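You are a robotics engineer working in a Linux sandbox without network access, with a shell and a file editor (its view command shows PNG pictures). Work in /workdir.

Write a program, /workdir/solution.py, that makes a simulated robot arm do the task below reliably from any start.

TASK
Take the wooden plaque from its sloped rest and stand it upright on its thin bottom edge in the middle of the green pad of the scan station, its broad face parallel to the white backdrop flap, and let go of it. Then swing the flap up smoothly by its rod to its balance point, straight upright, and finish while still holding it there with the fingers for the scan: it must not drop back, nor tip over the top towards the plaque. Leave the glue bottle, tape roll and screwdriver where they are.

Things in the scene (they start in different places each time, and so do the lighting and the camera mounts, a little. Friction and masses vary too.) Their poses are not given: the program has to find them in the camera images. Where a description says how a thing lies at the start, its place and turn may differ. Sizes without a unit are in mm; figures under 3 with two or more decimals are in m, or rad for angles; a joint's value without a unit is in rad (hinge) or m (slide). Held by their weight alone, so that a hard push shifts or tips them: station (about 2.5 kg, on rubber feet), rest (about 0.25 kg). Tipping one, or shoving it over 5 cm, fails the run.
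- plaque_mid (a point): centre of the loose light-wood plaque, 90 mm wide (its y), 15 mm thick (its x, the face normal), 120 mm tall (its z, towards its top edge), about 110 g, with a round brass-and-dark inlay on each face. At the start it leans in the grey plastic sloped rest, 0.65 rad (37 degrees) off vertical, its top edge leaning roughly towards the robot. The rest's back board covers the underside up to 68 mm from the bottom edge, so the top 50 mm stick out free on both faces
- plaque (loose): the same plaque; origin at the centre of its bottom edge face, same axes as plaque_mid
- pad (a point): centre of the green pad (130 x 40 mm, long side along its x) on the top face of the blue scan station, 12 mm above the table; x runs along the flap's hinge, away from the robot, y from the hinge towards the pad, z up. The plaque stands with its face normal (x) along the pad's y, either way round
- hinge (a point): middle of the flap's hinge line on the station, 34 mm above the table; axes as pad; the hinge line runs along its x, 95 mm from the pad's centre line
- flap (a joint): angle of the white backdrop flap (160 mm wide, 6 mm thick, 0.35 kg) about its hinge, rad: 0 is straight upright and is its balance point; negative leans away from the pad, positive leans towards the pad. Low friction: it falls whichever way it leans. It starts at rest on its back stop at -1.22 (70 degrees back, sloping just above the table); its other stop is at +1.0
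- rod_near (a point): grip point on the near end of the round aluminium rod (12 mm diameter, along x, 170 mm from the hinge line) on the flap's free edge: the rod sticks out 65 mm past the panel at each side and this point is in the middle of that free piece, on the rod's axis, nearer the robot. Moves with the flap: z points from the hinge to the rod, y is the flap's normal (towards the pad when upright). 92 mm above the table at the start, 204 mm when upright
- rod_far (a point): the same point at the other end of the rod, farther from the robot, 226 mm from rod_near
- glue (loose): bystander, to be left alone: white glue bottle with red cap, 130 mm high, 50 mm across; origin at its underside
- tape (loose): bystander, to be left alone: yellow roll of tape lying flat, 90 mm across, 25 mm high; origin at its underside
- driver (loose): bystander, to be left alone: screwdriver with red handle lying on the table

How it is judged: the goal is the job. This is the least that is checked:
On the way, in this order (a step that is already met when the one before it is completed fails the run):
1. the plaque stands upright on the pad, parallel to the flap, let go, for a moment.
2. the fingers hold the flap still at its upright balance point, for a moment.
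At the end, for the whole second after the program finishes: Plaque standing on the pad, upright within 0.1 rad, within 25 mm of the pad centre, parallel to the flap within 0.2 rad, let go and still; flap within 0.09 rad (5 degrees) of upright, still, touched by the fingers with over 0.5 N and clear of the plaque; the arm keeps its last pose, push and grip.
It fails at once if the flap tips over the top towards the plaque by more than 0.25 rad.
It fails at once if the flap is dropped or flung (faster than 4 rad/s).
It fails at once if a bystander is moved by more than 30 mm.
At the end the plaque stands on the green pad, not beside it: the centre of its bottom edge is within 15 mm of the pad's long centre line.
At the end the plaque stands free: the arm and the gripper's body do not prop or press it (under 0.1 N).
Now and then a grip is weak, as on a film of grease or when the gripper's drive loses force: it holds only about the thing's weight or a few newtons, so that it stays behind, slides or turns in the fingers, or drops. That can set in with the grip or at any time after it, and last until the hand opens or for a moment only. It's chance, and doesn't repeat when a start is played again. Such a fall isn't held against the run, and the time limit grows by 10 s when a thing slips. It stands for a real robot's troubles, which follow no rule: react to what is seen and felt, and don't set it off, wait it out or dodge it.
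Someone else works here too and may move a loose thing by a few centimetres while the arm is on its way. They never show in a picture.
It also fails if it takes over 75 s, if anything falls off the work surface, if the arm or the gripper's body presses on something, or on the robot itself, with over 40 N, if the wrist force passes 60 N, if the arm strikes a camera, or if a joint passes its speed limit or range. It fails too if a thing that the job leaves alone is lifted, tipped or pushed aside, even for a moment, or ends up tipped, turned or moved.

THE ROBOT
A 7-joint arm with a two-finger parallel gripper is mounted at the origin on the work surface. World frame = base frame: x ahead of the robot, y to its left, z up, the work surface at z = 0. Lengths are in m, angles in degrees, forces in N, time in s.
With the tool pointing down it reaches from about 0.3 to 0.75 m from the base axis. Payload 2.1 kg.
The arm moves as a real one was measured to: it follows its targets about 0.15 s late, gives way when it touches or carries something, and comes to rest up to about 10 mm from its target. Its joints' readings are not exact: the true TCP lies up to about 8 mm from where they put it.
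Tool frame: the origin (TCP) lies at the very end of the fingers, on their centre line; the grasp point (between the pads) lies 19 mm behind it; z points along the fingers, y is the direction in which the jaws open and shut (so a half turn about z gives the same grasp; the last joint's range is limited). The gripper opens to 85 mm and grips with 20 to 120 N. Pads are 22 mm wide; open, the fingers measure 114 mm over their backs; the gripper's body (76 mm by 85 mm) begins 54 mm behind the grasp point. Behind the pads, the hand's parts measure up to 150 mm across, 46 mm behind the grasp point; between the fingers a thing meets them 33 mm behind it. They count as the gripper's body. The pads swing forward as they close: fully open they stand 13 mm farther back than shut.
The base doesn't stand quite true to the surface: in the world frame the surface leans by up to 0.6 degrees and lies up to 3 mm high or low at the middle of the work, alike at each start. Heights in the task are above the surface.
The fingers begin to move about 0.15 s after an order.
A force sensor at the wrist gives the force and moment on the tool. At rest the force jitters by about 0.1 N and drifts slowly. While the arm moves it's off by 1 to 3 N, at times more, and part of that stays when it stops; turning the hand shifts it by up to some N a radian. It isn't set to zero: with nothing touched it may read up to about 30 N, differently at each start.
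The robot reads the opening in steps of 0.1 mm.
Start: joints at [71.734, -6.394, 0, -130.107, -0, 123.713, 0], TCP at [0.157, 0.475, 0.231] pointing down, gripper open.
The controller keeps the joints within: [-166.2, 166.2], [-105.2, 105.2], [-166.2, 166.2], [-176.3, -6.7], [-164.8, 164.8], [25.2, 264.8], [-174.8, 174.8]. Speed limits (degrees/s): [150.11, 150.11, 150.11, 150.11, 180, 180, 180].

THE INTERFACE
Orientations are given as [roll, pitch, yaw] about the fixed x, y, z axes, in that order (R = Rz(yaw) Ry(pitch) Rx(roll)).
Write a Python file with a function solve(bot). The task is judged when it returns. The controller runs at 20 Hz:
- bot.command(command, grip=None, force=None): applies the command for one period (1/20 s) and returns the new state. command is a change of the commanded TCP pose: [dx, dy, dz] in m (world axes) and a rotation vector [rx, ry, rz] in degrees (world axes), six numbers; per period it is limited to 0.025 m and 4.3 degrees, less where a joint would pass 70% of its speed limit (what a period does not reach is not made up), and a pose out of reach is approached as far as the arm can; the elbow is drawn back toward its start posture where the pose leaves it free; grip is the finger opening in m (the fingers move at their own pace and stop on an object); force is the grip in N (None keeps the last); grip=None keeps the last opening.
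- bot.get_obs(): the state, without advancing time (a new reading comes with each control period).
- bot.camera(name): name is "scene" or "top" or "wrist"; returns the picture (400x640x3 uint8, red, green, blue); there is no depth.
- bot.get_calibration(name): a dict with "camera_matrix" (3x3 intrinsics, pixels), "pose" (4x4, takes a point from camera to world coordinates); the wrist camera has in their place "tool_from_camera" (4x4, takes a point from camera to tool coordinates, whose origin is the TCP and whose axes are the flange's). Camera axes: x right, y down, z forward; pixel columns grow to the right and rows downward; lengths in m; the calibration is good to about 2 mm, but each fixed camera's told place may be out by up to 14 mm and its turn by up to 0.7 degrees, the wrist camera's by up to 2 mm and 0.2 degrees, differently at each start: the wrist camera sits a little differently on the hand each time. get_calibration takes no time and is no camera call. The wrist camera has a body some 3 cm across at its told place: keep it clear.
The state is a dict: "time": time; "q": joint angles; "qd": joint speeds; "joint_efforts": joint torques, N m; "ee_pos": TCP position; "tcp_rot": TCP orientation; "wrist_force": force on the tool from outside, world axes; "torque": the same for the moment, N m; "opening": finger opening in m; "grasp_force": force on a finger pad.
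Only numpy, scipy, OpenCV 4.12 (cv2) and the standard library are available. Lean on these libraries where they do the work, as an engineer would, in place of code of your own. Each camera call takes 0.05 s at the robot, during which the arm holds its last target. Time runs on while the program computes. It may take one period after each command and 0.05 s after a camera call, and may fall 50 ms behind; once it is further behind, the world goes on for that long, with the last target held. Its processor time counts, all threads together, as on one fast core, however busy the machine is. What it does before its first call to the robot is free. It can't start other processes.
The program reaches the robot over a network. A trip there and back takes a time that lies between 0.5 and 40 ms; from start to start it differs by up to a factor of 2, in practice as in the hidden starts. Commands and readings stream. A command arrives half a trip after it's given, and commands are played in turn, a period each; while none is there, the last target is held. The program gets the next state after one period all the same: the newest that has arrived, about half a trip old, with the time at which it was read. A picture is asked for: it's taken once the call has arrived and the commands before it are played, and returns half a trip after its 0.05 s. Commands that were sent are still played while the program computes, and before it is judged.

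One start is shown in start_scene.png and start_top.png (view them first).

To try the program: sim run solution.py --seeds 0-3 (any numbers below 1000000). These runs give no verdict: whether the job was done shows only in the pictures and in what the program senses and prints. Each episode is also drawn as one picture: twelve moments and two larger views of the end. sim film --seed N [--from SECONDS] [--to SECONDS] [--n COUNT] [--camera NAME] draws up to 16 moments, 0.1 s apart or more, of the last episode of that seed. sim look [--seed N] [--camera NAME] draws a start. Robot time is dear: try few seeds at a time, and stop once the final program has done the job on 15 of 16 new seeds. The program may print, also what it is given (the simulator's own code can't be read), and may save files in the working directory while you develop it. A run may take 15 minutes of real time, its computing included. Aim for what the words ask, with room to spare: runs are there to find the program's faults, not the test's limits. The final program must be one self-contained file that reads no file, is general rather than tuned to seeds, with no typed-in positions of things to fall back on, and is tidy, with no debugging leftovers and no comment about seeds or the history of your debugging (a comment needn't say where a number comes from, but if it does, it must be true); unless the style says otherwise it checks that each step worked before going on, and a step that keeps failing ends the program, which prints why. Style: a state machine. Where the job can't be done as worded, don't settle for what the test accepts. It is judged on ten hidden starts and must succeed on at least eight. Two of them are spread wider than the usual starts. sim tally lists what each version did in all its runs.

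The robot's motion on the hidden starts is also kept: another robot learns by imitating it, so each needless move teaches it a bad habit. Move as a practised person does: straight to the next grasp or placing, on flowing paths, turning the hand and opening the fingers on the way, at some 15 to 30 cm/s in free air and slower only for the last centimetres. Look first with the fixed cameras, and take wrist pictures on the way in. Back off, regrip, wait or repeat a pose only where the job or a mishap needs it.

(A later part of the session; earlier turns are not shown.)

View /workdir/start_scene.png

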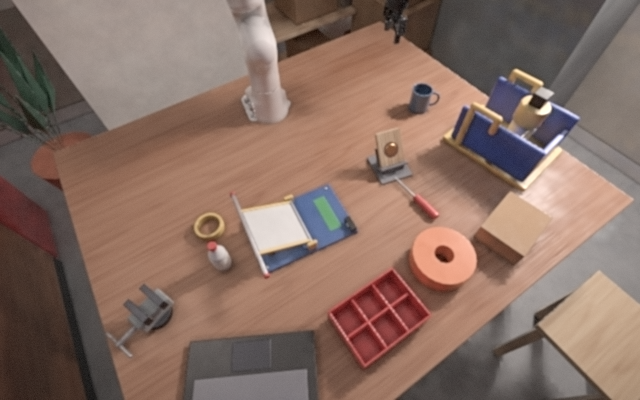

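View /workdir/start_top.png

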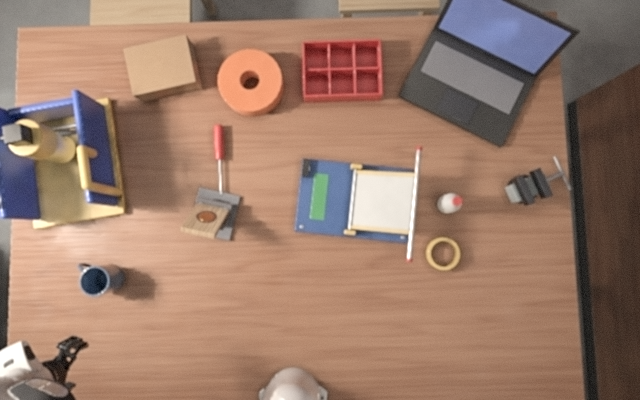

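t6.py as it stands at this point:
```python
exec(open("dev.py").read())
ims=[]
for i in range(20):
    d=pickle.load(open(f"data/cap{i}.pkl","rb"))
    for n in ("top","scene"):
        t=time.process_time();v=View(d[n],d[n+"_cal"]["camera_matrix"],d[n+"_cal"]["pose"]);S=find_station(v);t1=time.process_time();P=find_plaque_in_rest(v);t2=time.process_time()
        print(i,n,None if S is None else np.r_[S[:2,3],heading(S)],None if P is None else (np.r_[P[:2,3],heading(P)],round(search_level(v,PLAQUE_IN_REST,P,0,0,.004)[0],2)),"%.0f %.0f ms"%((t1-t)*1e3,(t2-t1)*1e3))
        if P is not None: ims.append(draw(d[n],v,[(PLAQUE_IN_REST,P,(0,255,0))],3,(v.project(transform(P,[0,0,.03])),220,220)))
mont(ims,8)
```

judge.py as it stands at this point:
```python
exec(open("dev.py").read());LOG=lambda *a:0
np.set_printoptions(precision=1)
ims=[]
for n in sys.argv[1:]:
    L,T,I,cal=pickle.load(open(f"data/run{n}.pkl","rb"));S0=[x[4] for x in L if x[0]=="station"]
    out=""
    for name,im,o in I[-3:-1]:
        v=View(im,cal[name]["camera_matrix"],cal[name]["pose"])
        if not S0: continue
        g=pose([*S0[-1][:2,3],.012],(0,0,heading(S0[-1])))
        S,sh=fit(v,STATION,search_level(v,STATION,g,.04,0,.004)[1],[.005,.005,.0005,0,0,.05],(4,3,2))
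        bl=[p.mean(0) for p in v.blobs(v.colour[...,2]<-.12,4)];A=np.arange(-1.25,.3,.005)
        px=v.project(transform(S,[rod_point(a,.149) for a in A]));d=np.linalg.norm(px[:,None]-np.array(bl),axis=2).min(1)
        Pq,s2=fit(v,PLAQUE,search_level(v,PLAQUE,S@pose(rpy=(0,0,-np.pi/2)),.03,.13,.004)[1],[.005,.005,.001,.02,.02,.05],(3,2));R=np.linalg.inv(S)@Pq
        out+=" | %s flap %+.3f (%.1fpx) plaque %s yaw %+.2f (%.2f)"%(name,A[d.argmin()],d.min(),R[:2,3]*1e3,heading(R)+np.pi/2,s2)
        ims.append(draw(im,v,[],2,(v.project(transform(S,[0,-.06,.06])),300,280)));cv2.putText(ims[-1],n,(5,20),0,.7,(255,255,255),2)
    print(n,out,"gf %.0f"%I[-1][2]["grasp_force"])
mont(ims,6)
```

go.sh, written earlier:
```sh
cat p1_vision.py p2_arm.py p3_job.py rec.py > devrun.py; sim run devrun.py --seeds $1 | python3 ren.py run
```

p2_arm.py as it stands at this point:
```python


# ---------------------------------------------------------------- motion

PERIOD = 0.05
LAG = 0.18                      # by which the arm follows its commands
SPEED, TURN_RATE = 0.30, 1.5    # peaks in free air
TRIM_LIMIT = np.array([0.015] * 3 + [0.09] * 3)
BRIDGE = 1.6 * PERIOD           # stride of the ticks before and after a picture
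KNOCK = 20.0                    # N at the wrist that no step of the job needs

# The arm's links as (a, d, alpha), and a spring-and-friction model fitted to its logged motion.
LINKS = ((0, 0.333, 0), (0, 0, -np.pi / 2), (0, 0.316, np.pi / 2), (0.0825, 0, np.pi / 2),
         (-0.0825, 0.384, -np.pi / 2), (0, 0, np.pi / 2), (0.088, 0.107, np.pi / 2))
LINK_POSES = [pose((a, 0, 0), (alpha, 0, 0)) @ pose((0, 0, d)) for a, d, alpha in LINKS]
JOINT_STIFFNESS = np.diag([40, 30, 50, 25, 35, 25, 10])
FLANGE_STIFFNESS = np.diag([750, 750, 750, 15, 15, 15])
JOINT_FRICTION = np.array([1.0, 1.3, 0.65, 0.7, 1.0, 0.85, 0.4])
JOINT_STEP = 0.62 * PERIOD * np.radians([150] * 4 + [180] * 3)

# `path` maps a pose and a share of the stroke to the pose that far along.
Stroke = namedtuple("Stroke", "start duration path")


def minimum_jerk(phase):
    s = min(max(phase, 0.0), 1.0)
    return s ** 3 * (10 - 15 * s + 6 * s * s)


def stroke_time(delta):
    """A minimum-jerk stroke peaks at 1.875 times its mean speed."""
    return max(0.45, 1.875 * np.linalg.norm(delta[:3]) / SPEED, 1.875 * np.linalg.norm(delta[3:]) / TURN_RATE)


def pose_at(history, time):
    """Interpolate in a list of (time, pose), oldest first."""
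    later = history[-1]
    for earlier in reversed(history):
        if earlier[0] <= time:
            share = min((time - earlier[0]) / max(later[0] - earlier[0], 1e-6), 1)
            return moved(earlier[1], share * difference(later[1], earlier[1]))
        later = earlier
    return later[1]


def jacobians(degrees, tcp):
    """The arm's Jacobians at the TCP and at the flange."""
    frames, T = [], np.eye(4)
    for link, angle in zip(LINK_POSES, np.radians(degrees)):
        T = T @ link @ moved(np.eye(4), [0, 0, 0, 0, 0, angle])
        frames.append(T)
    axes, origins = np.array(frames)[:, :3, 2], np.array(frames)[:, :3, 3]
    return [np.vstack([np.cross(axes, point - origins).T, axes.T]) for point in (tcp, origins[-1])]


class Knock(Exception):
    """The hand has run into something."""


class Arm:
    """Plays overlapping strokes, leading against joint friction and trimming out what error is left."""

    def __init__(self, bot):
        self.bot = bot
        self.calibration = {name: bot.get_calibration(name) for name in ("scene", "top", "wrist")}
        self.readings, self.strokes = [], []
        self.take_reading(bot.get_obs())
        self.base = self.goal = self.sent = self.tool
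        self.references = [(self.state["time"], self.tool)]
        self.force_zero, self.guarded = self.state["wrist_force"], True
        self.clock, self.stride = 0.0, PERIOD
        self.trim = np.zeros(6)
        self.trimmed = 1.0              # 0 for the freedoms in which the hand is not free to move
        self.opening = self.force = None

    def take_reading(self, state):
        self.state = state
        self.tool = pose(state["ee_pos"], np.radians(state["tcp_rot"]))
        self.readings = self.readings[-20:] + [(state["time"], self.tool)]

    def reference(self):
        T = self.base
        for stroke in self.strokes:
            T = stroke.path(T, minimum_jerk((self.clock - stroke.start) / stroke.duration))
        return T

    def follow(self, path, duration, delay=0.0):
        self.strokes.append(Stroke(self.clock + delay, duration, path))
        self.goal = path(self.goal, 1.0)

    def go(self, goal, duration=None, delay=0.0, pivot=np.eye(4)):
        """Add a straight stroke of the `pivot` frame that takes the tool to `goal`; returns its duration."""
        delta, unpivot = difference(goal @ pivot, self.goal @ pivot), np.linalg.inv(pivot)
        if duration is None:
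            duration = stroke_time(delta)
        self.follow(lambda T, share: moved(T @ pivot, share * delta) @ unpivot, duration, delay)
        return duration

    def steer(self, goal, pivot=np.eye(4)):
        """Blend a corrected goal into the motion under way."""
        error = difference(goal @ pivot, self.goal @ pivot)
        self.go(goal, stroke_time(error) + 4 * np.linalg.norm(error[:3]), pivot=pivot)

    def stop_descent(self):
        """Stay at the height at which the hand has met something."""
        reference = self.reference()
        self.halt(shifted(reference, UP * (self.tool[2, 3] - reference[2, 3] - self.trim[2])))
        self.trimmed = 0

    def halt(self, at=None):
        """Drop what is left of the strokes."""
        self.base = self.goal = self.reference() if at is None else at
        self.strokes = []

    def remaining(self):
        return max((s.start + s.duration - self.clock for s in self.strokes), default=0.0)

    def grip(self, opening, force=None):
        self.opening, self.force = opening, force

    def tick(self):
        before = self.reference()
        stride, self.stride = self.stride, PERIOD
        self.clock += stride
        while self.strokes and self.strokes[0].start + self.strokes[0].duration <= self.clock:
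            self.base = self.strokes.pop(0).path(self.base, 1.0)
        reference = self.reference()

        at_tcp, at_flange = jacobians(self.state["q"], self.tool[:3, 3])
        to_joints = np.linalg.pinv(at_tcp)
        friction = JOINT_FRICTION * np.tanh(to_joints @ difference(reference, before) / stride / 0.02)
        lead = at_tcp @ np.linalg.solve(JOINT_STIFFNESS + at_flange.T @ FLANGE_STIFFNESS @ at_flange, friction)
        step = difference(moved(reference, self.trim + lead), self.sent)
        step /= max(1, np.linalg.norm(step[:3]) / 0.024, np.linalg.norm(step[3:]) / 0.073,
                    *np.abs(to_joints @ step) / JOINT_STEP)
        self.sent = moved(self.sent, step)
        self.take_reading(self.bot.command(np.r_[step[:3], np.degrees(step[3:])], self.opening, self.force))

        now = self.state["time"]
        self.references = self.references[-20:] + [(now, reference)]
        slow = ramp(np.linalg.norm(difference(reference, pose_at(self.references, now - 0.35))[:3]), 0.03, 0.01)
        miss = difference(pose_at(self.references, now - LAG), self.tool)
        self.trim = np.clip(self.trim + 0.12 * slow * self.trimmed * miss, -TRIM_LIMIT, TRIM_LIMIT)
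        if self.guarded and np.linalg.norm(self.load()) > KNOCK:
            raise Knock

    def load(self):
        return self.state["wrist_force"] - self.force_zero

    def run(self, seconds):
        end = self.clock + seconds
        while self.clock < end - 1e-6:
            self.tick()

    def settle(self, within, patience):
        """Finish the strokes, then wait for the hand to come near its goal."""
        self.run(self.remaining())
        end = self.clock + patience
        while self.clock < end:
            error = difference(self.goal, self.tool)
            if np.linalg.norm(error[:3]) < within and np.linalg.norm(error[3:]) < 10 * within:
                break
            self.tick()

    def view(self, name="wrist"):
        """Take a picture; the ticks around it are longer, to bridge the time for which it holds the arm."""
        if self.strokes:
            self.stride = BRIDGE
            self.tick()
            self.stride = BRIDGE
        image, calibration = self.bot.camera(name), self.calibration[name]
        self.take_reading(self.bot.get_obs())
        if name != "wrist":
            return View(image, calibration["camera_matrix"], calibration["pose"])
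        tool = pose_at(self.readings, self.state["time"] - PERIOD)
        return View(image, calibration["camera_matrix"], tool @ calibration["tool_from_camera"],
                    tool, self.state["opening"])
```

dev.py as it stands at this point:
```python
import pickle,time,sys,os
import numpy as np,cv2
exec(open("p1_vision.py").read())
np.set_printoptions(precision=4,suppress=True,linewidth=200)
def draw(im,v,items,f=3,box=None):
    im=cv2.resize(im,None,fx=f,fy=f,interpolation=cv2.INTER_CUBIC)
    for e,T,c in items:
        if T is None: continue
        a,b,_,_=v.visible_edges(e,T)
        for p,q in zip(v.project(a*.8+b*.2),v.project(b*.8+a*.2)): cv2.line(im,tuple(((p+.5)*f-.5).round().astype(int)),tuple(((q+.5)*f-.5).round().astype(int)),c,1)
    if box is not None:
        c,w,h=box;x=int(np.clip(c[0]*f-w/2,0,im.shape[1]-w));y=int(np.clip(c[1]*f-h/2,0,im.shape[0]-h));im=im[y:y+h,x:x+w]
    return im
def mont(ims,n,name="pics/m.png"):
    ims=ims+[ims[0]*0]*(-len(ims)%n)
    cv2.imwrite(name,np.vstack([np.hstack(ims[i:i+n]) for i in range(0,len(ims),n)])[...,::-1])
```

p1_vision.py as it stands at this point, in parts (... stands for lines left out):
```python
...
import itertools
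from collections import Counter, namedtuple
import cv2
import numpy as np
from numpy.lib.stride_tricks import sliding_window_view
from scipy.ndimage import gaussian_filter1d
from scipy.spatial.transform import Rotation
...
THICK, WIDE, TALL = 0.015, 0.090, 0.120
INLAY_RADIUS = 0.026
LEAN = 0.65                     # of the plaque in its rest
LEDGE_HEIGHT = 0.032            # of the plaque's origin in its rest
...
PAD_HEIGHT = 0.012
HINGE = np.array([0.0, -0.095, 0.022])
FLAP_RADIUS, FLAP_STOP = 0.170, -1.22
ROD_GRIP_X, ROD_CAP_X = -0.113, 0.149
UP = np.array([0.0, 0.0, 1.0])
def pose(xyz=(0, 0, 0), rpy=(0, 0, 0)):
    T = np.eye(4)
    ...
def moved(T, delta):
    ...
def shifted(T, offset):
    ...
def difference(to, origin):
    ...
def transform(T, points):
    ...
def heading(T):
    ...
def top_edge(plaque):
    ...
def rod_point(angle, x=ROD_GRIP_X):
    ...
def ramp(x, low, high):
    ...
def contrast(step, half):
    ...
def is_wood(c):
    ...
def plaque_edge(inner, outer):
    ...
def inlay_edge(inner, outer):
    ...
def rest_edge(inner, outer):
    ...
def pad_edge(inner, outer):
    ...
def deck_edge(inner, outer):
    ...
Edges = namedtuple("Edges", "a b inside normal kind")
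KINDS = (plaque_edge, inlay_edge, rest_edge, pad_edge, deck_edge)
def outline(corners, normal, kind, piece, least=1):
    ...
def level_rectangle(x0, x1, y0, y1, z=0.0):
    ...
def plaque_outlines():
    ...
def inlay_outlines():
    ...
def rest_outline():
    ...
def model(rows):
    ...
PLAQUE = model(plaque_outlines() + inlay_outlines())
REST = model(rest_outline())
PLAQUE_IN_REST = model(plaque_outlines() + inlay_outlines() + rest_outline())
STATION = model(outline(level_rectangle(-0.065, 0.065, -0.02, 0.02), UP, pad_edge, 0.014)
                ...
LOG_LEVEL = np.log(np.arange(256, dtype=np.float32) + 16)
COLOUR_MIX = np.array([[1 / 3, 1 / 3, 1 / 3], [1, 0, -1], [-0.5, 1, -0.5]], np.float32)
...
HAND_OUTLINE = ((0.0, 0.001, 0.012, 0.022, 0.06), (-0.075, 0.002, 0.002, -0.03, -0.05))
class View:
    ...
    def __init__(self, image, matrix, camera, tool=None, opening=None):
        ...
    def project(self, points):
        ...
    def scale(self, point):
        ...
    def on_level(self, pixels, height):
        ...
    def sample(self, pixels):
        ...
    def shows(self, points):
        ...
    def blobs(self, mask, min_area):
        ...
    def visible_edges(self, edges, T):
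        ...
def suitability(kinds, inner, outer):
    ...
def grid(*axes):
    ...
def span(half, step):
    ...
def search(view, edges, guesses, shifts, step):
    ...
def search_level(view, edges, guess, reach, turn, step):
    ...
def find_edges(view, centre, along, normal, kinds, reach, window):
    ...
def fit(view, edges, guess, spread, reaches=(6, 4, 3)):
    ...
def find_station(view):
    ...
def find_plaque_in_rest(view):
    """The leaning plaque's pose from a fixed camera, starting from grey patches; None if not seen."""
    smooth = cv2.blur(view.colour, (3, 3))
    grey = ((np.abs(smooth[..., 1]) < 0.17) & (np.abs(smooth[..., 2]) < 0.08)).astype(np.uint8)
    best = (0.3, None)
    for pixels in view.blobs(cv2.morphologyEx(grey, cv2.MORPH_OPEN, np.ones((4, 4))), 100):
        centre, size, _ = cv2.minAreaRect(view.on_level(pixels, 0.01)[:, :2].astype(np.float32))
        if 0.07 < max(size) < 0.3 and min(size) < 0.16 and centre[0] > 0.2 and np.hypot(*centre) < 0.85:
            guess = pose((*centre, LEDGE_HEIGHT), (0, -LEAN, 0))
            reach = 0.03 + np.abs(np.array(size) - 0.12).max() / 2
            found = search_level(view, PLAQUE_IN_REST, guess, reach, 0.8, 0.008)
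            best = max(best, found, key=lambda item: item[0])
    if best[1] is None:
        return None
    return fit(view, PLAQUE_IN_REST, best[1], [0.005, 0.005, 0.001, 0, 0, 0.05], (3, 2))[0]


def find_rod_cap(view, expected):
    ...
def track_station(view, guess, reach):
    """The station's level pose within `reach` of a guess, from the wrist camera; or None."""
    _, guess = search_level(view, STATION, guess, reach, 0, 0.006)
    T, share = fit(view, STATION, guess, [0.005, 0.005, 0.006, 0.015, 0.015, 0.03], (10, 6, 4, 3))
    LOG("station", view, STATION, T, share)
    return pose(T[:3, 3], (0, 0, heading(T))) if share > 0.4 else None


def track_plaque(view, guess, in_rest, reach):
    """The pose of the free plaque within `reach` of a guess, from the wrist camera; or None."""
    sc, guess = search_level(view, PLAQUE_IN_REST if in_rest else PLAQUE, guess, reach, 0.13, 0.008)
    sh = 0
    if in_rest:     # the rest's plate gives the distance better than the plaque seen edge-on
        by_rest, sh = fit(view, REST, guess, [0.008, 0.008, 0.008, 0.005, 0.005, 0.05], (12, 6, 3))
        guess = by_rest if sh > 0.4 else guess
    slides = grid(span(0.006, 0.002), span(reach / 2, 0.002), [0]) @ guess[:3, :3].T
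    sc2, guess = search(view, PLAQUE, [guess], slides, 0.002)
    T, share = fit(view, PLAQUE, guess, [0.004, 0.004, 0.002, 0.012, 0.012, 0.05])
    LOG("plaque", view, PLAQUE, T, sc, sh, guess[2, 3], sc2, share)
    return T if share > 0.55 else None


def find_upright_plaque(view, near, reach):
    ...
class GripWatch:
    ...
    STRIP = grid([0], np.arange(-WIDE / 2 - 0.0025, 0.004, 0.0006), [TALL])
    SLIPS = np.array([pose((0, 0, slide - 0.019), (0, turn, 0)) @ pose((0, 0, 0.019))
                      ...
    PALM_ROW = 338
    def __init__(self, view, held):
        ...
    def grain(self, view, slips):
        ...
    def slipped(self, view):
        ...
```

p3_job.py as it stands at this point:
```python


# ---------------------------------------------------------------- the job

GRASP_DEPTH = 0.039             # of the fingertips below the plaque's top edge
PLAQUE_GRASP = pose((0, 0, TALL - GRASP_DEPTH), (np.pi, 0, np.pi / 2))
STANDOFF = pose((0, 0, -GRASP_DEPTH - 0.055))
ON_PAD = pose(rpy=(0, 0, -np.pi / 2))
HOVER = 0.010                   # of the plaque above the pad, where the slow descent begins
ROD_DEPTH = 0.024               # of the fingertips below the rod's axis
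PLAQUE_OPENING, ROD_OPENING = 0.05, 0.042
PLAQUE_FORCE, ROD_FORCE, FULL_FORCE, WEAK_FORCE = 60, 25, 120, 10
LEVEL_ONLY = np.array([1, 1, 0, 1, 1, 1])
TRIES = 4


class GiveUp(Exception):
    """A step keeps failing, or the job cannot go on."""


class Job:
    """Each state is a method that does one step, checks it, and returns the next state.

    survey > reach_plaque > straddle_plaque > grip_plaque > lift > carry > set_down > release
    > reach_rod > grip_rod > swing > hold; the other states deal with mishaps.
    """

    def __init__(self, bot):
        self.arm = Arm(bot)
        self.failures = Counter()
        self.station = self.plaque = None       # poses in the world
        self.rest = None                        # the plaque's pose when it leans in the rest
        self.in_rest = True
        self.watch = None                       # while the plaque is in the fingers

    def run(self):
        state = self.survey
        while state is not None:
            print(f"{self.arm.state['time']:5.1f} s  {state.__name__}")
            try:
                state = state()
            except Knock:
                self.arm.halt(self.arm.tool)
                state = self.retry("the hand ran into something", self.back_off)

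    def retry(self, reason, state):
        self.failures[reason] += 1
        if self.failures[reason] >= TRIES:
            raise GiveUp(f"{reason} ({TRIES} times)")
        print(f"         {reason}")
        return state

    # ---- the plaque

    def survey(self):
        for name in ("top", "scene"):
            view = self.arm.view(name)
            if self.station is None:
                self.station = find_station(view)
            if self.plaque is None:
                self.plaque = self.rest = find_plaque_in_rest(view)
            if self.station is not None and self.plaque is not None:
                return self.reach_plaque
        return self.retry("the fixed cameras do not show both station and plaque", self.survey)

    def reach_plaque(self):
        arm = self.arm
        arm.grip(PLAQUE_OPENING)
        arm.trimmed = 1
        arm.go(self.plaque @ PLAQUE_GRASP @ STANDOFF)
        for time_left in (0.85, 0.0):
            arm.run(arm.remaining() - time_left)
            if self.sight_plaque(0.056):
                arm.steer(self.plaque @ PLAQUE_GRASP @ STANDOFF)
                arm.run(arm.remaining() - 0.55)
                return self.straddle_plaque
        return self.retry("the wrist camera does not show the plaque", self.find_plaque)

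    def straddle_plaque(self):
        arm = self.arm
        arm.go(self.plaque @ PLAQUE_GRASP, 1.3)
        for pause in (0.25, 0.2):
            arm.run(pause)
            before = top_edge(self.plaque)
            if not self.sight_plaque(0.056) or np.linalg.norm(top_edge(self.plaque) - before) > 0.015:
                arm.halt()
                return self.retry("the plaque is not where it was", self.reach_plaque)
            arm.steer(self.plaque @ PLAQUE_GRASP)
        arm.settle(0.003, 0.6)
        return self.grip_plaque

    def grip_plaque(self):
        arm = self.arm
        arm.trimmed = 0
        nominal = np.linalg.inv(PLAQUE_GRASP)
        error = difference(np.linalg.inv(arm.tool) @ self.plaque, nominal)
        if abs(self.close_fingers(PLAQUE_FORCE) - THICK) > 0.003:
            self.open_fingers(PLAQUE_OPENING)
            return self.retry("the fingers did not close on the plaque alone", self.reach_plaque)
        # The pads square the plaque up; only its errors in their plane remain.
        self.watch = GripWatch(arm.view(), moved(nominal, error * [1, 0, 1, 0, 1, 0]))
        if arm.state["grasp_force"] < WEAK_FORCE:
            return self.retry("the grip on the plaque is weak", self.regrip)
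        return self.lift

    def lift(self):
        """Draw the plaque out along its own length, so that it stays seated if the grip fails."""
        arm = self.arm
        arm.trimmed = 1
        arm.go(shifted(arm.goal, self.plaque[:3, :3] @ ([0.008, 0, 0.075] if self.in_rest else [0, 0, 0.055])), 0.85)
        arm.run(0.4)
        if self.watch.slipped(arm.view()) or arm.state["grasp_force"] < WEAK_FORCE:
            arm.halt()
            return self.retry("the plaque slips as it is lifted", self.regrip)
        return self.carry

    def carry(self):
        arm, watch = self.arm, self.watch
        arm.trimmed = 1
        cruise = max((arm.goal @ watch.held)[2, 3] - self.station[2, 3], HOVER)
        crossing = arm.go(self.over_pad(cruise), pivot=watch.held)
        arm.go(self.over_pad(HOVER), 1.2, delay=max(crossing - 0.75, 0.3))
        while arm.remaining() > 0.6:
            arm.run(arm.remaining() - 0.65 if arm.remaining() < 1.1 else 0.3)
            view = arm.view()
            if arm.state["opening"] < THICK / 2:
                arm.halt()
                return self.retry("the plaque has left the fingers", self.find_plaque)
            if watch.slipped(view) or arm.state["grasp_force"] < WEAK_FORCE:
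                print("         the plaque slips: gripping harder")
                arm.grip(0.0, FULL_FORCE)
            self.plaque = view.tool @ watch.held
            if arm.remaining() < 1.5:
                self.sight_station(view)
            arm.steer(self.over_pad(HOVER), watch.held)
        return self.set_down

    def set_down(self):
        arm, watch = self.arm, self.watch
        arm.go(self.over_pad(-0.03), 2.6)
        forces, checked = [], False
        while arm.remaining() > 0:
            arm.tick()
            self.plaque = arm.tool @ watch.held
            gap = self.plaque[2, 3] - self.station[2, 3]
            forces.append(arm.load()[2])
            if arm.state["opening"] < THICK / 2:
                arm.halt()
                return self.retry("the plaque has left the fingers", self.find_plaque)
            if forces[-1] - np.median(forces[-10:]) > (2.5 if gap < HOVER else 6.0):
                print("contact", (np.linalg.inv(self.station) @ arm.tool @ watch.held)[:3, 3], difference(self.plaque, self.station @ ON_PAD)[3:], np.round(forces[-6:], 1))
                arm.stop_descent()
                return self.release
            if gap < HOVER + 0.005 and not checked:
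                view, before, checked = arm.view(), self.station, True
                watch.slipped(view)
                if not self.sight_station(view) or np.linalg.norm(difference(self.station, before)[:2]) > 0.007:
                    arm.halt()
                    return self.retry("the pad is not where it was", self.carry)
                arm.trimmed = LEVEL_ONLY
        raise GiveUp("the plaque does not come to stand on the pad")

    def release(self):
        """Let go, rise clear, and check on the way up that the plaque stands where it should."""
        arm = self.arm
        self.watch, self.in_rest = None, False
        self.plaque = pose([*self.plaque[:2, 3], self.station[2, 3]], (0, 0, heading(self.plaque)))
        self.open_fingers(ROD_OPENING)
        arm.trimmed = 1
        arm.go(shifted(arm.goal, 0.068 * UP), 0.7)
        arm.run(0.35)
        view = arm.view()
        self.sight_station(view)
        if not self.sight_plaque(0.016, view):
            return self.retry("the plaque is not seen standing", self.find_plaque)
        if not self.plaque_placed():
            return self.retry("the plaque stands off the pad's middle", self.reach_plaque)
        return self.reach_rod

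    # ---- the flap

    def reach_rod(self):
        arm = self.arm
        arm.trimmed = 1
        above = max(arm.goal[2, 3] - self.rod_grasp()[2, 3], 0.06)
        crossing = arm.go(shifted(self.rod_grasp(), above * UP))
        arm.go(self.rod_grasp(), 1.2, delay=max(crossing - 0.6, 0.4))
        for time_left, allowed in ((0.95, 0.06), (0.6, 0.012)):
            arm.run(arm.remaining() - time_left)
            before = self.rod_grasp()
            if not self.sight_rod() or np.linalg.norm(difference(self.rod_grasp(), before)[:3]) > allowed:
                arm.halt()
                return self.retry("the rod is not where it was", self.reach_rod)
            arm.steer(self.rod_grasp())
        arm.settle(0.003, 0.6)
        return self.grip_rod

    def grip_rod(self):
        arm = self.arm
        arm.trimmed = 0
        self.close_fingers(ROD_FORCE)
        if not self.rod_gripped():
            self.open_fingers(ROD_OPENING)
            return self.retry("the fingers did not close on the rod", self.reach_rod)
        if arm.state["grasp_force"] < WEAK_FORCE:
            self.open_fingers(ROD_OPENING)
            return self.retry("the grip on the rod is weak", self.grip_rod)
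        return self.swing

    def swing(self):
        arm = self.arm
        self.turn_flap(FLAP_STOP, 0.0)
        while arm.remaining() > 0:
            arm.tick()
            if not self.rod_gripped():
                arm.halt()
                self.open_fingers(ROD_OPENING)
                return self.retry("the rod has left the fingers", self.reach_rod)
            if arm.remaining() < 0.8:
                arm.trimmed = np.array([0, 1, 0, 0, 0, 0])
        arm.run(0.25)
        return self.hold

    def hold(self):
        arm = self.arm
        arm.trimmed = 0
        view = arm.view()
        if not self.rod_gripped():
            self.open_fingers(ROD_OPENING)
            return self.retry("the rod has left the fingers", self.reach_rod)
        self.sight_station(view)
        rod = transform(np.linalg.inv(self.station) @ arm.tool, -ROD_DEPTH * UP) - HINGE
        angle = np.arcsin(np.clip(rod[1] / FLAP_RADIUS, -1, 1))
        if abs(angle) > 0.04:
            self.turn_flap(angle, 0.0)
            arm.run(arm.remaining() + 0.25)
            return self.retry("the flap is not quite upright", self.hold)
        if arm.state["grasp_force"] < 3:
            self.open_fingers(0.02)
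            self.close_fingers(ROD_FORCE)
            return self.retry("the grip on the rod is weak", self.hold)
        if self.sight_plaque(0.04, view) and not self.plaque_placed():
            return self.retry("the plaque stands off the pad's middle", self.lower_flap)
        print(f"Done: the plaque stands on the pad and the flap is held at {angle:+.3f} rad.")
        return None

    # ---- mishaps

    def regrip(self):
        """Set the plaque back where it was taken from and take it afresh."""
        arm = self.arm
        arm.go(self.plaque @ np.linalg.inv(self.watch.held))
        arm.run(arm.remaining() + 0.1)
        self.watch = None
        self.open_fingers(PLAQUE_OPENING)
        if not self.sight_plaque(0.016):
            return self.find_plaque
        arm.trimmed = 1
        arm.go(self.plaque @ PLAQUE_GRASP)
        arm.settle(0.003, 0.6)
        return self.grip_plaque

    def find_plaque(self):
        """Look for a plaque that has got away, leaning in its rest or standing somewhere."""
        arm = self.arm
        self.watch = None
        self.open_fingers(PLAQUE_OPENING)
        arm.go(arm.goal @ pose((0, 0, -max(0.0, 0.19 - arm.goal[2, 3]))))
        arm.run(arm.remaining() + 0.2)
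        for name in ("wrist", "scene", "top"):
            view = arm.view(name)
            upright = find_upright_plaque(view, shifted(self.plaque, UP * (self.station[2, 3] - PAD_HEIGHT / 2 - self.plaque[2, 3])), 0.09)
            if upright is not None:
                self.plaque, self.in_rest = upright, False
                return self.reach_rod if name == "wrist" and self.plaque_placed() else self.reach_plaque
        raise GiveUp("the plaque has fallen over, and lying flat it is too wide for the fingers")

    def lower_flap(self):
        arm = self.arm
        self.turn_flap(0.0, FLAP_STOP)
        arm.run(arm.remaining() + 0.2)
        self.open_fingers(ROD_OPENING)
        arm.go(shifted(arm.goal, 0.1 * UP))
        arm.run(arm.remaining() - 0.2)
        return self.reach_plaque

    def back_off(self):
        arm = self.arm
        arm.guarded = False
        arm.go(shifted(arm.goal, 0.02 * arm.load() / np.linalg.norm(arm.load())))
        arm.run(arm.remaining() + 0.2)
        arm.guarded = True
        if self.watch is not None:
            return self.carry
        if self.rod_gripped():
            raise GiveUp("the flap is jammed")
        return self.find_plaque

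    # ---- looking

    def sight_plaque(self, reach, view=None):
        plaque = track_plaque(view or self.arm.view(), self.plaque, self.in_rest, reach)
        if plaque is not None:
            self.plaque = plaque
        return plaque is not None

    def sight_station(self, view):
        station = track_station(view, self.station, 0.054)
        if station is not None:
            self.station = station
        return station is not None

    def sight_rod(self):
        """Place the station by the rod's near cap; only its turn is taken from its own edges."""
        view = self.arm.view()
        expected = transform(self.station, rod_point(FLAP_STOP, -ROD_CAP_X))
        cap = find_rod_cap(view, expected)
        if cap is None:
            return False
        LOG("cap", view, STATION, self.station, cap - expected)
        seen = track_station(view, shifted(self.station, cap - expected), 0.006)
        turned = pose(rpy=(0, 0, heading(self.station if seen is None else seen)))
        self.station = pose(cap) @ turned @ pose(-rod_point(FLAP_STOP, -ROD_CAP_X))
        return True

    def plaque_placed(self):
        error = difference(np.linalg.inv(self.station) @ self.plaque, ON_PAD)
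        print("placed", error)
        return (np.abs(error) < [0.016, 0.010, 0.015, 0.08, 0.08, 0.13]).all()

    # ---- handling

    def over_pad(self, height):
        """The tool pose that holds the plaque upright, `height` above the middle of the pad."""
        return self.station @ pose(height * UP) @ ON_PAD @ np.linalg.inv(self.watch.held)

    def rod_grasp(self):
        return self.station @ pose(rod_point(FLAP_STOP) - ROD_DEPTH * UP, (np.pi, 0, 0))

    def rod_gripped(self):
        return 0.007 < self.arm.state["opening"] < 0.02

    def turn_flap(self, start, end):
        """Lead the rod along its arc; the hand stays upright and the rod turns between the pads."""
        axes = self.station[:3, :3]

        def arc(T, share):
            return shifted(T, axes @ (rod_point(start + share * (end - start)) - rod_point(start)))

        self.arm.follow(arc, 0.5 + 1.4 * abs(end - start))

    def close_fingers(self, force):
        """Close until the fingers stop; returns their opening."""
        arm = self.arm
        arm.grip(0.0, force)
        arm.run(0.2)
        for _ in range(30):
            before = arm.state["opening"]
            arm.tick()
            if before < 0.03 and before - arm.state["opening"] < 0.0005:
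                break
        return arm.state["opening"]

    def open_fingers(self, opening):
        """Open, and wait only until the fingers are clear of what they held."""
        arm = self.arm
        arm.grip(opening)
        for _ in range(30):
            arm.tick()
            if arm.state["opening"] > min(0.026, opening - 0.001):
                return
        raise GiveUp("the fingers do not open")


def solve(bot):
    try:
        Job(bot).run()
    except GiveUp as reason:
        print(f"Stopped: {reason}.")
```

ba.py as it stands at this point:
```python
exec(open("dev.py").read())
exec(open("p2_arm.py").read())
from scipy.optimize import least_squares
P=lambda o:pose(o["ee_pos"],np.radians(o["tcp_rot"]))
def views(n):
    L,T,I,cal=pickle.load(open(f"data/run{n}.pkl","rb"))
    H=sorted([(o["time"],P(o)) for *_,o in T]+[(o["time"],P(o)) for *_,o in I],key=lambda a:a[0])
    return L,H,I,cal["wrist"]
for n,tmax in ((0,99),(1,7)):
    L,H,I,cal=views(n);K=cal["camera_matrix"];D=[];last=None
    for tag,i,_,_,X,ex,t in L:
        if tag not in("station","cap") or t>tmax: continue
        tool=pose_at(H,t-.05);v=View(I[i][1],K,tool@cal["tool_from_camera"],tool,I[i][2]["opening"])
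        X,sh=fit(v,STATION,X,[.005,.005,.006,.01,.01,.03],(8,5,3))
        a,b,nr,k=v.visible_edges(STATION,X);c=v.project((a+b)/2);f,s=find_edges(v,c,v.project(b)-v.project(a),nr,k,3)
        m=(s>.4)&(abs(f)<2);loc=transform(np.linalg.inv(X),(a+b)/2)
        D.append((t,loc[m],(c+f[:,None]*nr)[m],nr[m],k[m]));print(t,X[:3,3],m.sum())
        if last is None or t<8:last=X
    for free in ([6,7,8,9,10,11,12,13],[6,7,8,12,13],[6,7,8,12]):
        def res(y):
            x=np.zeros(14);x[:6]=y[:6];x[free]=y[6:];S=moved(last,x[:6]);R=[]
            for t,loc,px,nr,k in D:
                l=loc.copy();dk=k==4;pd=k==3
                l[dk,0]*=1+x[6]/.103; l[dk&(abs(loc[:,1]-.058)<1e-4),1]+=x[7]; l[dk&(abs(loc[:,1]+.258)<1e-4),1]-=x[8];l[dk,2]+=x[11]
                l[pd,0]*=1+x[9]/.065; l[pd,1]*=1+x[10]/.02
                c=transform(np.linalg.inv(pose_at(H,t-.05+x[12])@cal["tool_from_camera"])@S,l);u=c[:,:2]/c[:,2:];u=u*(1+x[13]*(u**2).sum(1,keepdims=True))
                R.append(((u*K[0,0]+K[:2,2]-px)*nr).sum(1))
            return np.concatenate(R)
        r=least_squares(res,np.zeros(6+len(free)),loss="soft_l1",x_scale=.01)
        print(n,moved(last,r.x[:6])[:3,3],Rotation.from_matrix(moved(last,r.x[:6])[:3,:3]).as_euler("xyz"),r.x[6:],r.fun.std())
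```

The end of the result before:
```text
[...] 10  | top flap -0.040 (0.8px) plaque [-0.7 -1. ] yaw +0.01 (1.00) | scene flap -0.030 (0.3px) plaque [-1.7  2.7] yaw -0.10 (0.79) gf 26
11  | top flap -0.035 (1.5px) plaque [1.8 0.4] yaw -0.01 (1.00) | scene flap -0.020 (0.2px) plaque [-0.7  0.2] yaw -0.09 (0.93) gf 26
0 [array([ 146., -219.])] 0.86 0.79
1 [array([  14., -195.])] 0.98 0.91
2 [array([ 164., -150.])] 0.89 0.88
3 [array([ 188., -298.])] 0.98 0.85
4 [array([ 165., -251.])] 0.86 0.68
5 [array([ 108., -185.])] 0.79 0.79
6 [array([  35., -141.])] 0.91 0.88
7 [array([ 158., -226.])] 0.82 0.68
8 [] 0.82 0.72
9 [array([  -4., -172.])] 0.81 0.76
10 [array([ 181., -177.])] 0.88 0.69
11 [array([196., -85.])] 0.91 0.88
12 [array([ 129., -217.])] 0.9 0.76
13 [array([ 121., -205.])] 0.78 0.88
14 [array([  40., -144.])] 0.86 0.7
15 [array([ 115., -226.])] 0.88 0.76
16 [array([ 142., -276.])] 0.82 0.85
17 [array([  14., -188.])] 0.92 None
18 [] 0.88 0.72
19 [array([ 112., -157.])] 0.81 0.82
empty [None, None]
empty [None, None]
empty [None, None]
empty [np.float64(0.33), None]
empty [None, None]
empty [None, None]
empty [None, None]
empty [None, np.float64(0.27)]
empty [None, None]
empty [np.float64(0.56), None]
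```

```bash
cd /workdir; python3 - <<'E'
def rep(s,a,b):
    assert a in s,a
    return s.replace(a,b)
s=open("p2_arm.py").read()
s=rep(s,'''# `path` maps a pose and a share of the stroke to the pose that far along.
Stroke = namedtuple("Stroke", "start duration path")''','''# `ease` maps a share of the duration to a share of the way; `path` moves a pose that far.
Stroke = namedtuple("Stroke", "start duration ease path")''')
s=rep(s,'''def minimum_jerk(phase):
    s = min(max(phase, 0.0), 1.0)
    return''','''def minimum_jerk(s):
    return''')
s=rep(s,"stroke.path(T, minimum_jerk((self.clock - stroke.start) / stroke.duration))","stroke.path(T, stroke.ease(ramp(self.clock, stroke.start, stroke.start + stroke.duration)))")
s=rep(s,"delay=0.0):\n        self.strokes.append(Stroke(self.clock + delay, duration, path))","delay=0.0, ease=minimum_jerk):\n        self.strokes.append(Stroke(self.clock + delay, duration, ease, path))")
s=rep(s,'''    def stop_descent''','''    def descend(self, depth, speed):
        """Add a steady descent, to be ended by `stop_descent`."""
        self.follow(lambda T, share: shifted(T, -share * depth * UP), depth / speed, ease=float)

    def stop_descent''')
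s=rep(s,"SPEED, TURN_RATE = 0.30, 1.5 ","SPEED, TURN_RATE = 0.29, 1.3 ")
s=rep(s,"        before = self.reference()\n","        before, load_before = self.reference(), self.load()\n")
s=rep(s,"np.linalg.norm(self.load()) > KNOCK","min(np.linalg.norm([load_before, self.load()], axis=1)) > KNOCK")
s=rep(s,"KNOCK = 20.0 ","KNOCK = 18.0 ")
open("p2_arm.py","w").write(s)

s=open("p1_vision.py").read()
s=rep(s,"def track_plaque(view, guess, in_rest, reach):","def track_plaque(view, guess, in_rest, reach, turn=0.13):")
s=rep(s,"guess, reach, 0.13, 0.008)","guess, reach, turn, 0.008)")
s=rep(s,"[0.004, 0.004, 0.002, 0.012, 0.012, 0.05])","[0.004, 0.004, 0.002, 0.012, 0.012, 0.4 * turn])")
s=rep(s,'''    return fit(view, PLAQUE_IN_REST, best[1], [0.005, 0.005, 0.001, 0, 0, 0.05], (3, 2))[0]''','''    T, share = fit(view, PLAQUE, best[1], [0.004, 0.004, 0.001, 0, 0, 0.04], (3, 2))
    return T if share > 0.6 else None''')
open("p1_vision.py","w").write(s)

s=open("p3_job.py").read()
s=rep(s,"HOVER = 0.010                   # of the plaque above the pad, where the slow descent begins","HOVER = 0.018                   # of the plaque above the pad, where carrying hands over to setting down")
s=rep(s,"PLAQUE_OPENING, ROD_OPENING = 0.05, 0.042","ROD_DRAG = 0.025                # flap angle by which the rod's friction in the pads holds the hand back\nPLAQUE_OPENING, ROD_OPENING = 0.05, 0.044")
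s=rep(s,"self.turn_flap(FLAP_STOP, 0.0)","self.turn_flap(FLAP_STOP, ROD_DRAG)")
s=rep(s,'''            if arm.remaining() < 0.8:
                arm.trimmed = np.array([0, 1, 0, 0, 0, 0])
''','')
s=rep(s,'''        arm = self.arm
        arm.trimmed = 0
        view = arm.view()
''','''        arm = self.arm
        view = arm.view()
''')
s=rep(s,'''        if self.sight_plaque(0.04, view) and not self.plaque_placed():
            return self.retry("the plaque stands off the pad's middle", self.lower_flap)
''','''        # Only the plaque's near end shows from here: enough for its place, not for its turn.
        plaque = track_plaque(view, self.station @ ON_PAD, False, 0.04, turn=0)
        if plaque is None:
            print("         the plaque does not show from the final pose")
        else:
            self.plaque = plaque
            if not self.plaque_placed():
                return self.retry("the plaque stands off the pad's middle", self.lower_flap)
''')
a=s.index("    def carry(self)");b=s.index("    def release(self)")
s=s[:a]+'''    def carry(self):
        arm, watch = self.arm, self.watch
        arm.trimmed = 1
        drop = max((arm.goal @ watch.held)[2, 3] - self.station[2, 3] - HOVER, 0.0)
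        crossing = arm.go(self.over_pad(HOVER + drop), pivot=watch.held)
        arm.go(self.over_pad(HOVER), 0.75 + 6 * drop, delay=max(crossing - 0.75, arm.remaining() - 0.75, 0.0))
        early = [arm.remaining() - 0.45] if arm.remaining() > 1.8 else []
        for time_left in early + [1.0, 0.6]:
            while arm.remaining() > time_left + 0.1 and self.plaque_gripped():
                arm.tick()
            if not self.plaque_gripped():
                return self.plaque_dropped
            view = arm.view()
            if watch.slipped(view) or arm.state["grasp_force"] < WEAK_FORCE:
                print("         the plaque slips: gripping harder")
                arm.grip(0.0, FULL_FORCE)
            if time_left not in early:
                self.sight_station(view)
            arm.steer(self.over_pad(HOVER), watch.held)
        return self.set_down

    def set_down(self):
        """Sink until the pad is felt, with a last look at it just before."""
        arm, watch = self.arm, self.watch
        arm.descend(HOVER + 0.035, 0.02)
        forces, checked = [], False
        while arm.remaining() > 0:
            arm.tick()
            if not self.plaque_gripped():
                return self.plaque_dropped
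            self.plaque = arm.tool @ watch.held
            gap = self.plaque[2, 3] - self.station[2, 3]
            forces.append(arm.load()[2])
            if forces[-1] - np.median(forces[-10:]) > (2.5 if gap < 0.008 else 6.0):
                print("contact", (np.linalg.inv(self.station) @ arm.tool @ watch.held)[:3, 3], difference(self.plaque, self.station @ ON_PAD)[3:], np.round(forces[-6:], 1))
                arm.stop_descent()
                return self.release
            if gap < 0.015 and not checked:
                view, before, checked = arm.view(), self.station, True
                watch.slipped(view)
                if not self.sight_station(view) or np.linalg.norm(difference(self.station, before)[:2]) > 0.007:
                    arm.halt()
                    return self.retry("the pad is not where it was", self.carry)
                arm.trimmed = LEVEL_ONLY
        raise GiveUp("the plaque does not come to stand on the pad")

'''+s[b:]
a=s.index("    def find_plaque(self)");b=s.index("    def lower_flap")
s=s[:a]+'''    def plaque_dropped(self):
        self.arm.halt()
        self.plaque = self.arm.tool @ self.watch.held
        return self.retry("the plaque has left the fingers", self.find_plaque)

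    def find_plaque(self):
        """Look for a plaque that has got away, leaning in its rest or standing somewhere."""
        arm = self.arm
        self.watch = None
        self.open_fingers(PLAQUE_OPENING)
        arm.trimmed = 1
        arm.go(arm.goal @ pose((0, 0, -ramp(0.19 - arm.goal[2, 3], 0, 0.08) * 0.08)))
        arm.run(arm.remaining() + 0.2)
        near = pose([*self.plaque[:2, 3], self.station[2, 3] - PAD_HEIGHT / 2], (0, 0, heading(self.station @ ON_PAD)))
        for name in ("scene", "top"):
            view = arm.view(name)
            leaning = find_plaque_in_rest(view)
            found = find_upright_plaque(view, near, 0.1) if leaning is None else leaning
            if found is not None:
                self.plaque, self.in_rest = found, leaning is not None
                return self.reach_plaque
        raise GiveUp("the plaque is neither in its rest nor standing; lying flat it is too wide for the fingers")

'''+s[b:]
s=rep(s,'''    def rod_gripped''','''    def plaque_gripped(self):
        return self.arm.state["opening"] > THICK / 2

    def rod_gripped''')
s=rep(s,"        self.rest = None                        # the plaque's pose when it leans in the rest\n","")
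s=rep(s,"self.plaque = self.rest =","self.plaque =")
s=rep(s,"[0.016, 0.010, 0.015, 0.08, 0.08, 0.13]","[0.018, 0.011, 0.015, 0.09, 0.09, 0.15]")
open("p3_job.py","w").write(s)
E
python3 t6.py | grep None; cat > t13.py <<'E'
exec(open("ba.py").read().split("for n,tmax")[0]);LOG=lambda *a:0
ON=pose(rpy=(0,0,-np.pi/2))
for n in range(12):
    L,H,I,cal=views(n);K=cal["camera_matrix"];_,im,o=I[-1];tool=P(o);v=View(im,K,tool@cal["tool_from_camera"],tool,o["opening"])
    S=[x[4] for x in L if x[0]=="station"][-1];S=pose(S[:3,3],(0,0,heading(S)));o=[]
    for d in ([0,0,0],[.02,0,0],[0,.02,0],[-.01,-.02,0]):
        T=track_plaque(v,S@pose(d)@ON,False,.04,0);o.append(None if T is None else np.round((np.linalg.inv(S)@T)[:2,3]*1e3))
    print(n,o)
E
python3 t13.py
```

```text
17 scene [ 0.613   0.0028 -0.0316] None 10 167 ms
0 [array([-4.,  0.]), None, array([-4.,  0.]), array([-4.,  0.])]
1 [None, None, None, None]
2 [array([-0.,  2.]), None, array([-0.,  2.]), array([-0.,  2.])]
3 [array([-0., -2.]), None, array([-1., -2.]), array([-1., -2.])]
4 [array([-2.,  2.]), None, array([-2.,  2.]), array([-2.,  2.])]
5 [array([-0.,  1.]), None, array([-0.,  1.]), array([-1.,  1.])]
6 [array([-0.,  3.]), None, array([-0.,  3.]), array([0., 3.])]
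7 [array([-0., -1.]), None, array([-0., -1.]), array([-0., -1.])]
8 [array([-5., -0.]), None, array([-5., -0.]), array([-5., -0.])]
9 [array([-0.,  4.]), None, array([-0.,  4.]), array([-0.,  4.])]
10 [array([-1.,  2.]), None, array([-1.,  1.]), array([-0.,  2.])]
11 [array([ 0., -1.]), None, array([ 0., -1.]), array([ 0., -1.])]
```

```bash
cd /workdir; python3 - <<'E'
s=open("p3_job.py").read()
a=s.index("        plaque = track_plaque(view, self.station @ ON_PAD");b=s.index('        print(f"Done')
s=s[:a]+'''        self.plaque = track_plaque(view, self.station @ ON_PAD, False, 0.04, turn=0)
        if self.plaque is None:
            if find_upright_plaque(arm.view("top"), self.station @ ON_PAD, 0.04) is None:
                raise GiveUp("the flap is upright, but the plaque is no longer seen standing")
        elif not self.plaque_placed():
            return self.retry("the plaque stands off the pad's middle", self.lower_flap)
'''+s[b:]
open("p3_job.py","w").write(s)
E
cat > brief.py <<'E'
import sys,re
N="survey reach_plaque straddle_plaque grip_plaque lift carry set_down release reach_rod grip_rod swing hold".split()
for l in sys.stdin:
    m=re.match(r"\s+([\d.]+) s  (\w+)",l)
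    if m: print(" %s@%s"%(m.group(2),m.group(1)),end="")
    elif "drawn" in l or "printed:" in l: pass
    elif l.startswith("seed"): print("\n"+l.strip(),end="")
    elif "peaks" in l: print(" "+l.split("limit):")[1].strip())
    else: print("\n     "+l.strip())
E
sh go.sh 12-23 | python3 brief.py; python3 judge.py $(seq 12 23)
```

```text

seed 12: ran (15.48 s, 0.11 s of it while the program computed) {'wrist_N': 8.92, 'joint_speed': 0.35}
 survey@0.0 reach_plaque@0.1 straddle_plaque@2.0 grip_plaque@3.3 lift@3.9 carry@4.4 set_down@6.6
     contact [-0.0006  0.0009 -0.0039] [0.0074 0.0007 0.0041] [-0.4 -0.1 -0.6 -0.7 -0.7  3.3]
 release@7.8
     placed [-0.0027  0.0013 -0.0043 -0.0057 -0.0097 -0.004 ]
 reach_rod@8.6 grip_rod@11.0 swing@11.4 hold@13.9
     placed [-0.0057 -0.0003  0.0001 -0.0096 -0.0073 -0.    ]

     Done: the plaque stands on the pad and the flap is held at +0.001 rad.

seed 13: ran (14.89 s, 0.07 s of it while the program computed) {'wrist_N': 6.28, 'joint_speed': 0.38}; upsets: ['station was moved 32 mm at 5.4 s']
 survey@0.0 reach_plaque@0.1 straddle_plaque@1.5 grip_plaque@2.8 lift@3.4 carry@3.9 set_down@6.0
     contact [-0.0006  0.0014 -0.0012] [ 0.0078 -0.0005  0.0098] [-1.1 -1.1 -0.9 -1.  -1.1 11.5]
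 release@7.2
     placed [-0.0001  0.0025 -0.0037 -0.0005  0.0099  0.0081]
 reach_rod@7.9 grip_rod@10.3 swing@10.8 hold@13.3
     Done: the plaque stands on the pad and the flap is held at +0.003 rad.

seed 14: ran (21.81 s, 0.13 s of it while the program computed) {'wrist_N': 6.73, 'joint_speed': 0.44}
 survey@0.0 reach_plaque@0.1 straddle_plaque@1.9
     the plaque is not where it was
 reach_plaque@2.5 straddle_plaque@2.7 grip_plaque@4.6 lift@5.2 carry@5.7 set_down@8.0
     contact [ 0.0002  0.0009 -0.0007] [ 0.0075 -0.0035  0.0086] [-1.1 -1.3 -1.3 -1.4 -1.1  6.5]
 release@9.2
     placed [ 0.0236 -0.0043 -0.0039 -0.0355  0.0016  0.0073]

     the plaque stands off the pad's middle
 reach_plaque@10.0 straddle_plaque@10.1 grip_plaque@11.4 lift@11.9 carry@12.5 set_down@12.8
     contact [-0.0002 -0.0012 -0.002 ] [-0.0042  0.0014  0.0009] [-1.  -1.4 -1.2 -1.5 -1.1  3.1]
 release@14.0
     placed [ 0.0171 -0.0048 -0.0035 -0.0465 -0.0084  0.0135]
 reach_rod@14.8 grip_rod@17.2 swing@17.6 hold@20.1
     Done: the plaque stands on the pad and the flap is held at +0.018 rad.

seed 15: ran (15.73 s, 0.11 s of it while the program computed) {'wrist_N': 7.06, 'joint_speed': 0.41}
 survey@0.0 reach_plaque@0.1 straddle_plaque@2.0 grip_plaque@3.3 lift@3.9 carry@4.4
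     the plaque slips: gripping harder
 set_down@6.9
     contact [ 0.0043 -0.0033 -0.0021] [-0.002   0.0002 -0.0004] [-0.6 -0.5 -0.5 -0.6 -0.3  4.1]
 release@7.8
     placed [ 0.0111 -0.0028 -0.0042 -0.0158  0.0045  0.0888]
 reach_rod@8.6 grip_rod@11.1 swing@11.6 hold@14.1
     Done: the plaque stands on the pad and the flap is held at -0.004 rad.

seed 16: ran (16.01 s, 0.06 s of it while the program computed) {'wrist_N': 9.79, 'joint_speed': 0.47}; upsets: ['station was moved 20 mm at 6.1 s']
 survey@0.0 reach_plaque@0.1 straddle_plaque@1.7 grip_plaque@3.3 lift@3.9 carry@4.4 set_down@7.1
     contact [0.0014 0.0001 0.0017] [ 0.0094 -0.0023  0.0076] [-1.4 -1.5 -1.3 -1.1  0.7  2.7]
 release@8.3
     placed [ 0.0023  0.001  -0.0052 -0.0072 -0.01   -0.0061]
 reach_rod@9.0 grip_rod@11.4 swing@11.9 hold@14.4
     Done: the plaque stands on the pad and the flap is held at -0.002 rad.

seed 17: ran (15.33 s, 0.07 s of it while the program computed) {'wrist_N': 10.13, 'joint_speed': 0.46}
 survey@0.0 reach_plaque@0.1 straddle_plaque@1.5 grip_plaque@3.0 lift@3.6 carry@4.1 set_down@6.6
     contact [ 0.0002  0.0018 -0.0005] [ 0.011  -0.0003  0.0095] [-0.8 -1.2 -0.7 -0.6  1.4  2.7]
 release@7.8
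     placed [-0.0023  0.0007 -0.0047 -0.011  -0.0064  0.0034]
 reach_rod@8.5 grip_rod@10.8 swing@11.3 hold@13.8
     placed [-0.0017  0.0023 -0.0004 -0.005  -0.0018 -0.    ]

     Done: the plaque stands on the pad and the flap is held at +0.001 rad.

seed 18: ran (15.67 s) {'wrist_N': 11.38, 'joint_speed': 0.43}; upsets: ['station was moved 35 mm at 6.9 s']
 survey@0.0 reach_plaque@0.1 straddle_plaque@1.7 grip_plaque@3.5 lift@4.0 carry@4.5 set_down@7.2
     contact [-0.0003  0.0015  0.0014] [-0.0035 -0.0033 -0.0047] [-0.8 -1.6 -1.4 -1.4 -2.3  2.9]
 release@7.9
     placed [ 0.0037 -0.0006 -0.0062 -0.008  -0.0078 -0.0022]
 reach_rod@8.6 grip_rod@11.2 swing@11.6 hold@14.1
     placed [ 0.0012 -0.0004 -0.0004 -0.0033 -0.0029 -0.    ]

     Done: the plaque stands on the pad and the flap is held at -0.004 rad.

seed 19: ran (16.22 s, 0.12 s of it while the program computed) {'wrist_N': 10.74, 'joint_speed': 0.44}
 survey@0.0 reach_plaque@0.1 straddle_plaque@2.0 grip_plaque@3.7 lift@4.3 carry@4.8 set_down@7.4
     contact [-0.0006 -0.0002  0.0023] [0.0078 0.     0.0033] [-1.1 -1.1 -1.4 -1.4 -1.4  3.6]
 release@8.5
     placed [-0.01   -0.0019 -0.0039 -0.0005  0.0001 -0.0072]
 reach_rod@9.3 grip_rod@11.7 swing@12.1 hold@14.6
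     placed [-0.0045 -0.0001 -0.0003 -0.0095 -0.0059 -0.    ]

     Done: the plaque stands on the pad and the flap is held at +0.002 rad.

seed 20: ran (16.08 s, 0.12 s of it while the program computed) {'wrist_N': 9.41, 'joint_speed': 0.61}; upsets: ['station was moved 26 mm at 6.2 s']
 survey@0.0 reach_plaque@0.1 straddle_plaque@1.8 grip_plaque@3.5 lift@4.0 carry@4.6 set_down@7.2
     contact [ 0.0006 -0.0002 -0.0035] [-0.0022 -0.0003 -0.0007] [-1.  -1.  -1.  -1.  -1.   3.8]
 release@8.5
     placed [ 0.0033 -0.0012 -0.0059 -0.0153 -0.0185 -0.0013]
 reach_rod@9.2 grip_rod@11.6 swing@12.0 hold@14.5
     placed [ 0.0018 -0.0003 -0.0005  0.0013 -0.0001  0.    ]

     Done: the plaque stands on the pad and the flap is held at +0.010 rad.

seed 21: ran (15.07 s, 0.09 s of it while the program computed) {'wrist_N': 7.76, 'joint_speed': 0.38}
 survey@0.0 reach_plaque@0.1 straddle_plaque@1.6 grip_plaque@2.9 lift@3.5 carry@4.0 set_down@6.3
     contact [ 0.0006 -0.0001 -0.0023] [ 0.0052 -0.0012  0.003 ] [-0.8 -1.5 -1.2 -0.   0.7  2.2]
 release@7.5
     placed [-0.0004  0.0002 -0.0033 -0.0209 -0.009  -0.0009]
 reach_rod@8.2 grip_rod@10.6 swing@11.0 hold@13.5
     placed [-0.0004  0.0012 -0.0005 -0.003  -0.0014  0.    ]

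     Done: the plaque stands on the pad and the flap is held at +0.001 rad.

seed 22: ran (16.22 s) {'wrist_N': 5.73, 'joint_speed': 0.47}
 survey@0.0 reach_plaque@0.1 straddle_plaque@1.7 grip_plaque@3.7 lift@4.2 carry@4.7 set_down@7.2
     contact [ 0.0006  0.0006 -0.0006] [ 0.0062 -0.0024  0.0064] [-0.8 -0.6 -1.2 -1.2 -1.4  7.1]
 release@8.5
     placed [-0.005   0.0007 -0.0044 -0.     -0.0009  0.0061]
 reach_rod@9.3 grip_rod@11.7 swing@12.2 hold@14.7
     placed [-0.0024  0.0019 -0.0005 -0.0049 -0.0021  0.    ]

     Done: the plaque stands on the pad and the flap is held at +0.000 rad.

seed 23: ran (15.12 s) {'wrist_N': 6.01, 'joint_speed': 0.36}; upsets: ['station was moved 27 mm at 5.7 s']
 survey@0.0 reach_plaque@0.1 straddle_plaque@1.6 grip_plaque@3.1 lift@3.6 carry@4.1 set_down@6.5
     contact [-0.0009  0.0033  0.0009] [0.0102 0.0003 0.0124] [-1.1 -1.1 -1.3 -1.1 -1.4  2. ]
 release@7.5
     placed [-0.0097  0.0037 -0.0034 -0.0017 -0.0039 -0.0038]
 reach_rod@8.2 grip_rod@10.6 swing@11.1 hold@13.6
     placed [-0.0048  0.0051 -0.0005 -0.0072 -0.0039 -0.    ]

     Done: the plaque stands on the pad and the flap is held at +0.002 rad.

     12 run
12  | top flap -0.030 (1.7px) plaque [-5.2 -0.6] yaw +0.01 (0.96) | scene flap -0.025 (0.3px) plaque [-3.7 -3.5] yaw -0.02 (0.84) gf 25
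13  | top flap -0.015 (1.1px) plaque [-2.2  1.3] yaw +0.07 (0.89) | scene flap -0.000 (0.1px) plaque [-2.2  4.5] yaw -0.03 (0.81) gf 25
14  | top flap -0.000 (1.0px) plaque [-4.4 -2.4] yaw +0.00 (1.00) | scene flap -0.030 (0.4px) plaque [-5. -2.] yaw -0.02 (0.81) gf 25
15  | top flap -0.015 (2.7px) plaque [ 6.2 -2.5] yaw +0.10 (1.00) | scene flap -0.030 (0.1px) plaque [10.7 -3.3] yaw +0.06 (0.86) gf 25
16  | top flap -0.010 (1.3px) plaque [0.5 0.7] yaw +0.01 (1.00) | scene flap -0.065 (1.0px) plaque [ 1.9 -7.1] yaw -0.01 (0.95) gf 26
17  | top flap +0.295 (20.7px) plaque [-2.  -0.1] yaw +0.01 (0.94) | scene flap -0.020 (0.4px) plaque [-0.5 -1. ] yaw -0.02 (0.78) gf 26
18  | top flap -1.250 (43.4px) plaque [ 4.2 -1.5] yaw +0.03 (0.89) | scene flap -0.005 (0.2px) plaque [1.4 1.4] yaw -0.09 (0.83) gf 25
19  | top flap -0.010 (0.6px) plaque [-6.5 -2.7] yaw +0.02 (1.00) | scene flap -0.025 (0.1px) plaque [-7.   2.4] yaw -0.13 (0.77) gf 26
20  | top flap -0.000 (2.2px) plaque [ 2.4 -0. ] yaw -0.00 (0.83) | scene flap -0.045 (1.6px) plaque [ 2.6 -2.7] yaw -0.03 (0.82) gf 26
21  | top flap -0.025 (0.6px) plaque [-1.3 -0.2] yaw -0.00 (1.00) | scene flap -0.015 (0.1px) plaque [-1.6  2.9] yaw -0.13 (0.80) gf 25
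22  | top flap -0.010 (0.8px) plaque [-5.2 -1.1] yaw -0.00 (1.00) | scene flap -0.035 (2.0px) plaque [-1.3  4.1] yaw -0.07 (0.82) gf 25
23  | top flap +0.295 (16.0px) plaque [-5.1  6.4] yaw +0.00 (0.69) | scene flap -0.025 (0.3px) plaque [-2.4 -0.4] yaw -0.02 (0.82) gf 25
```

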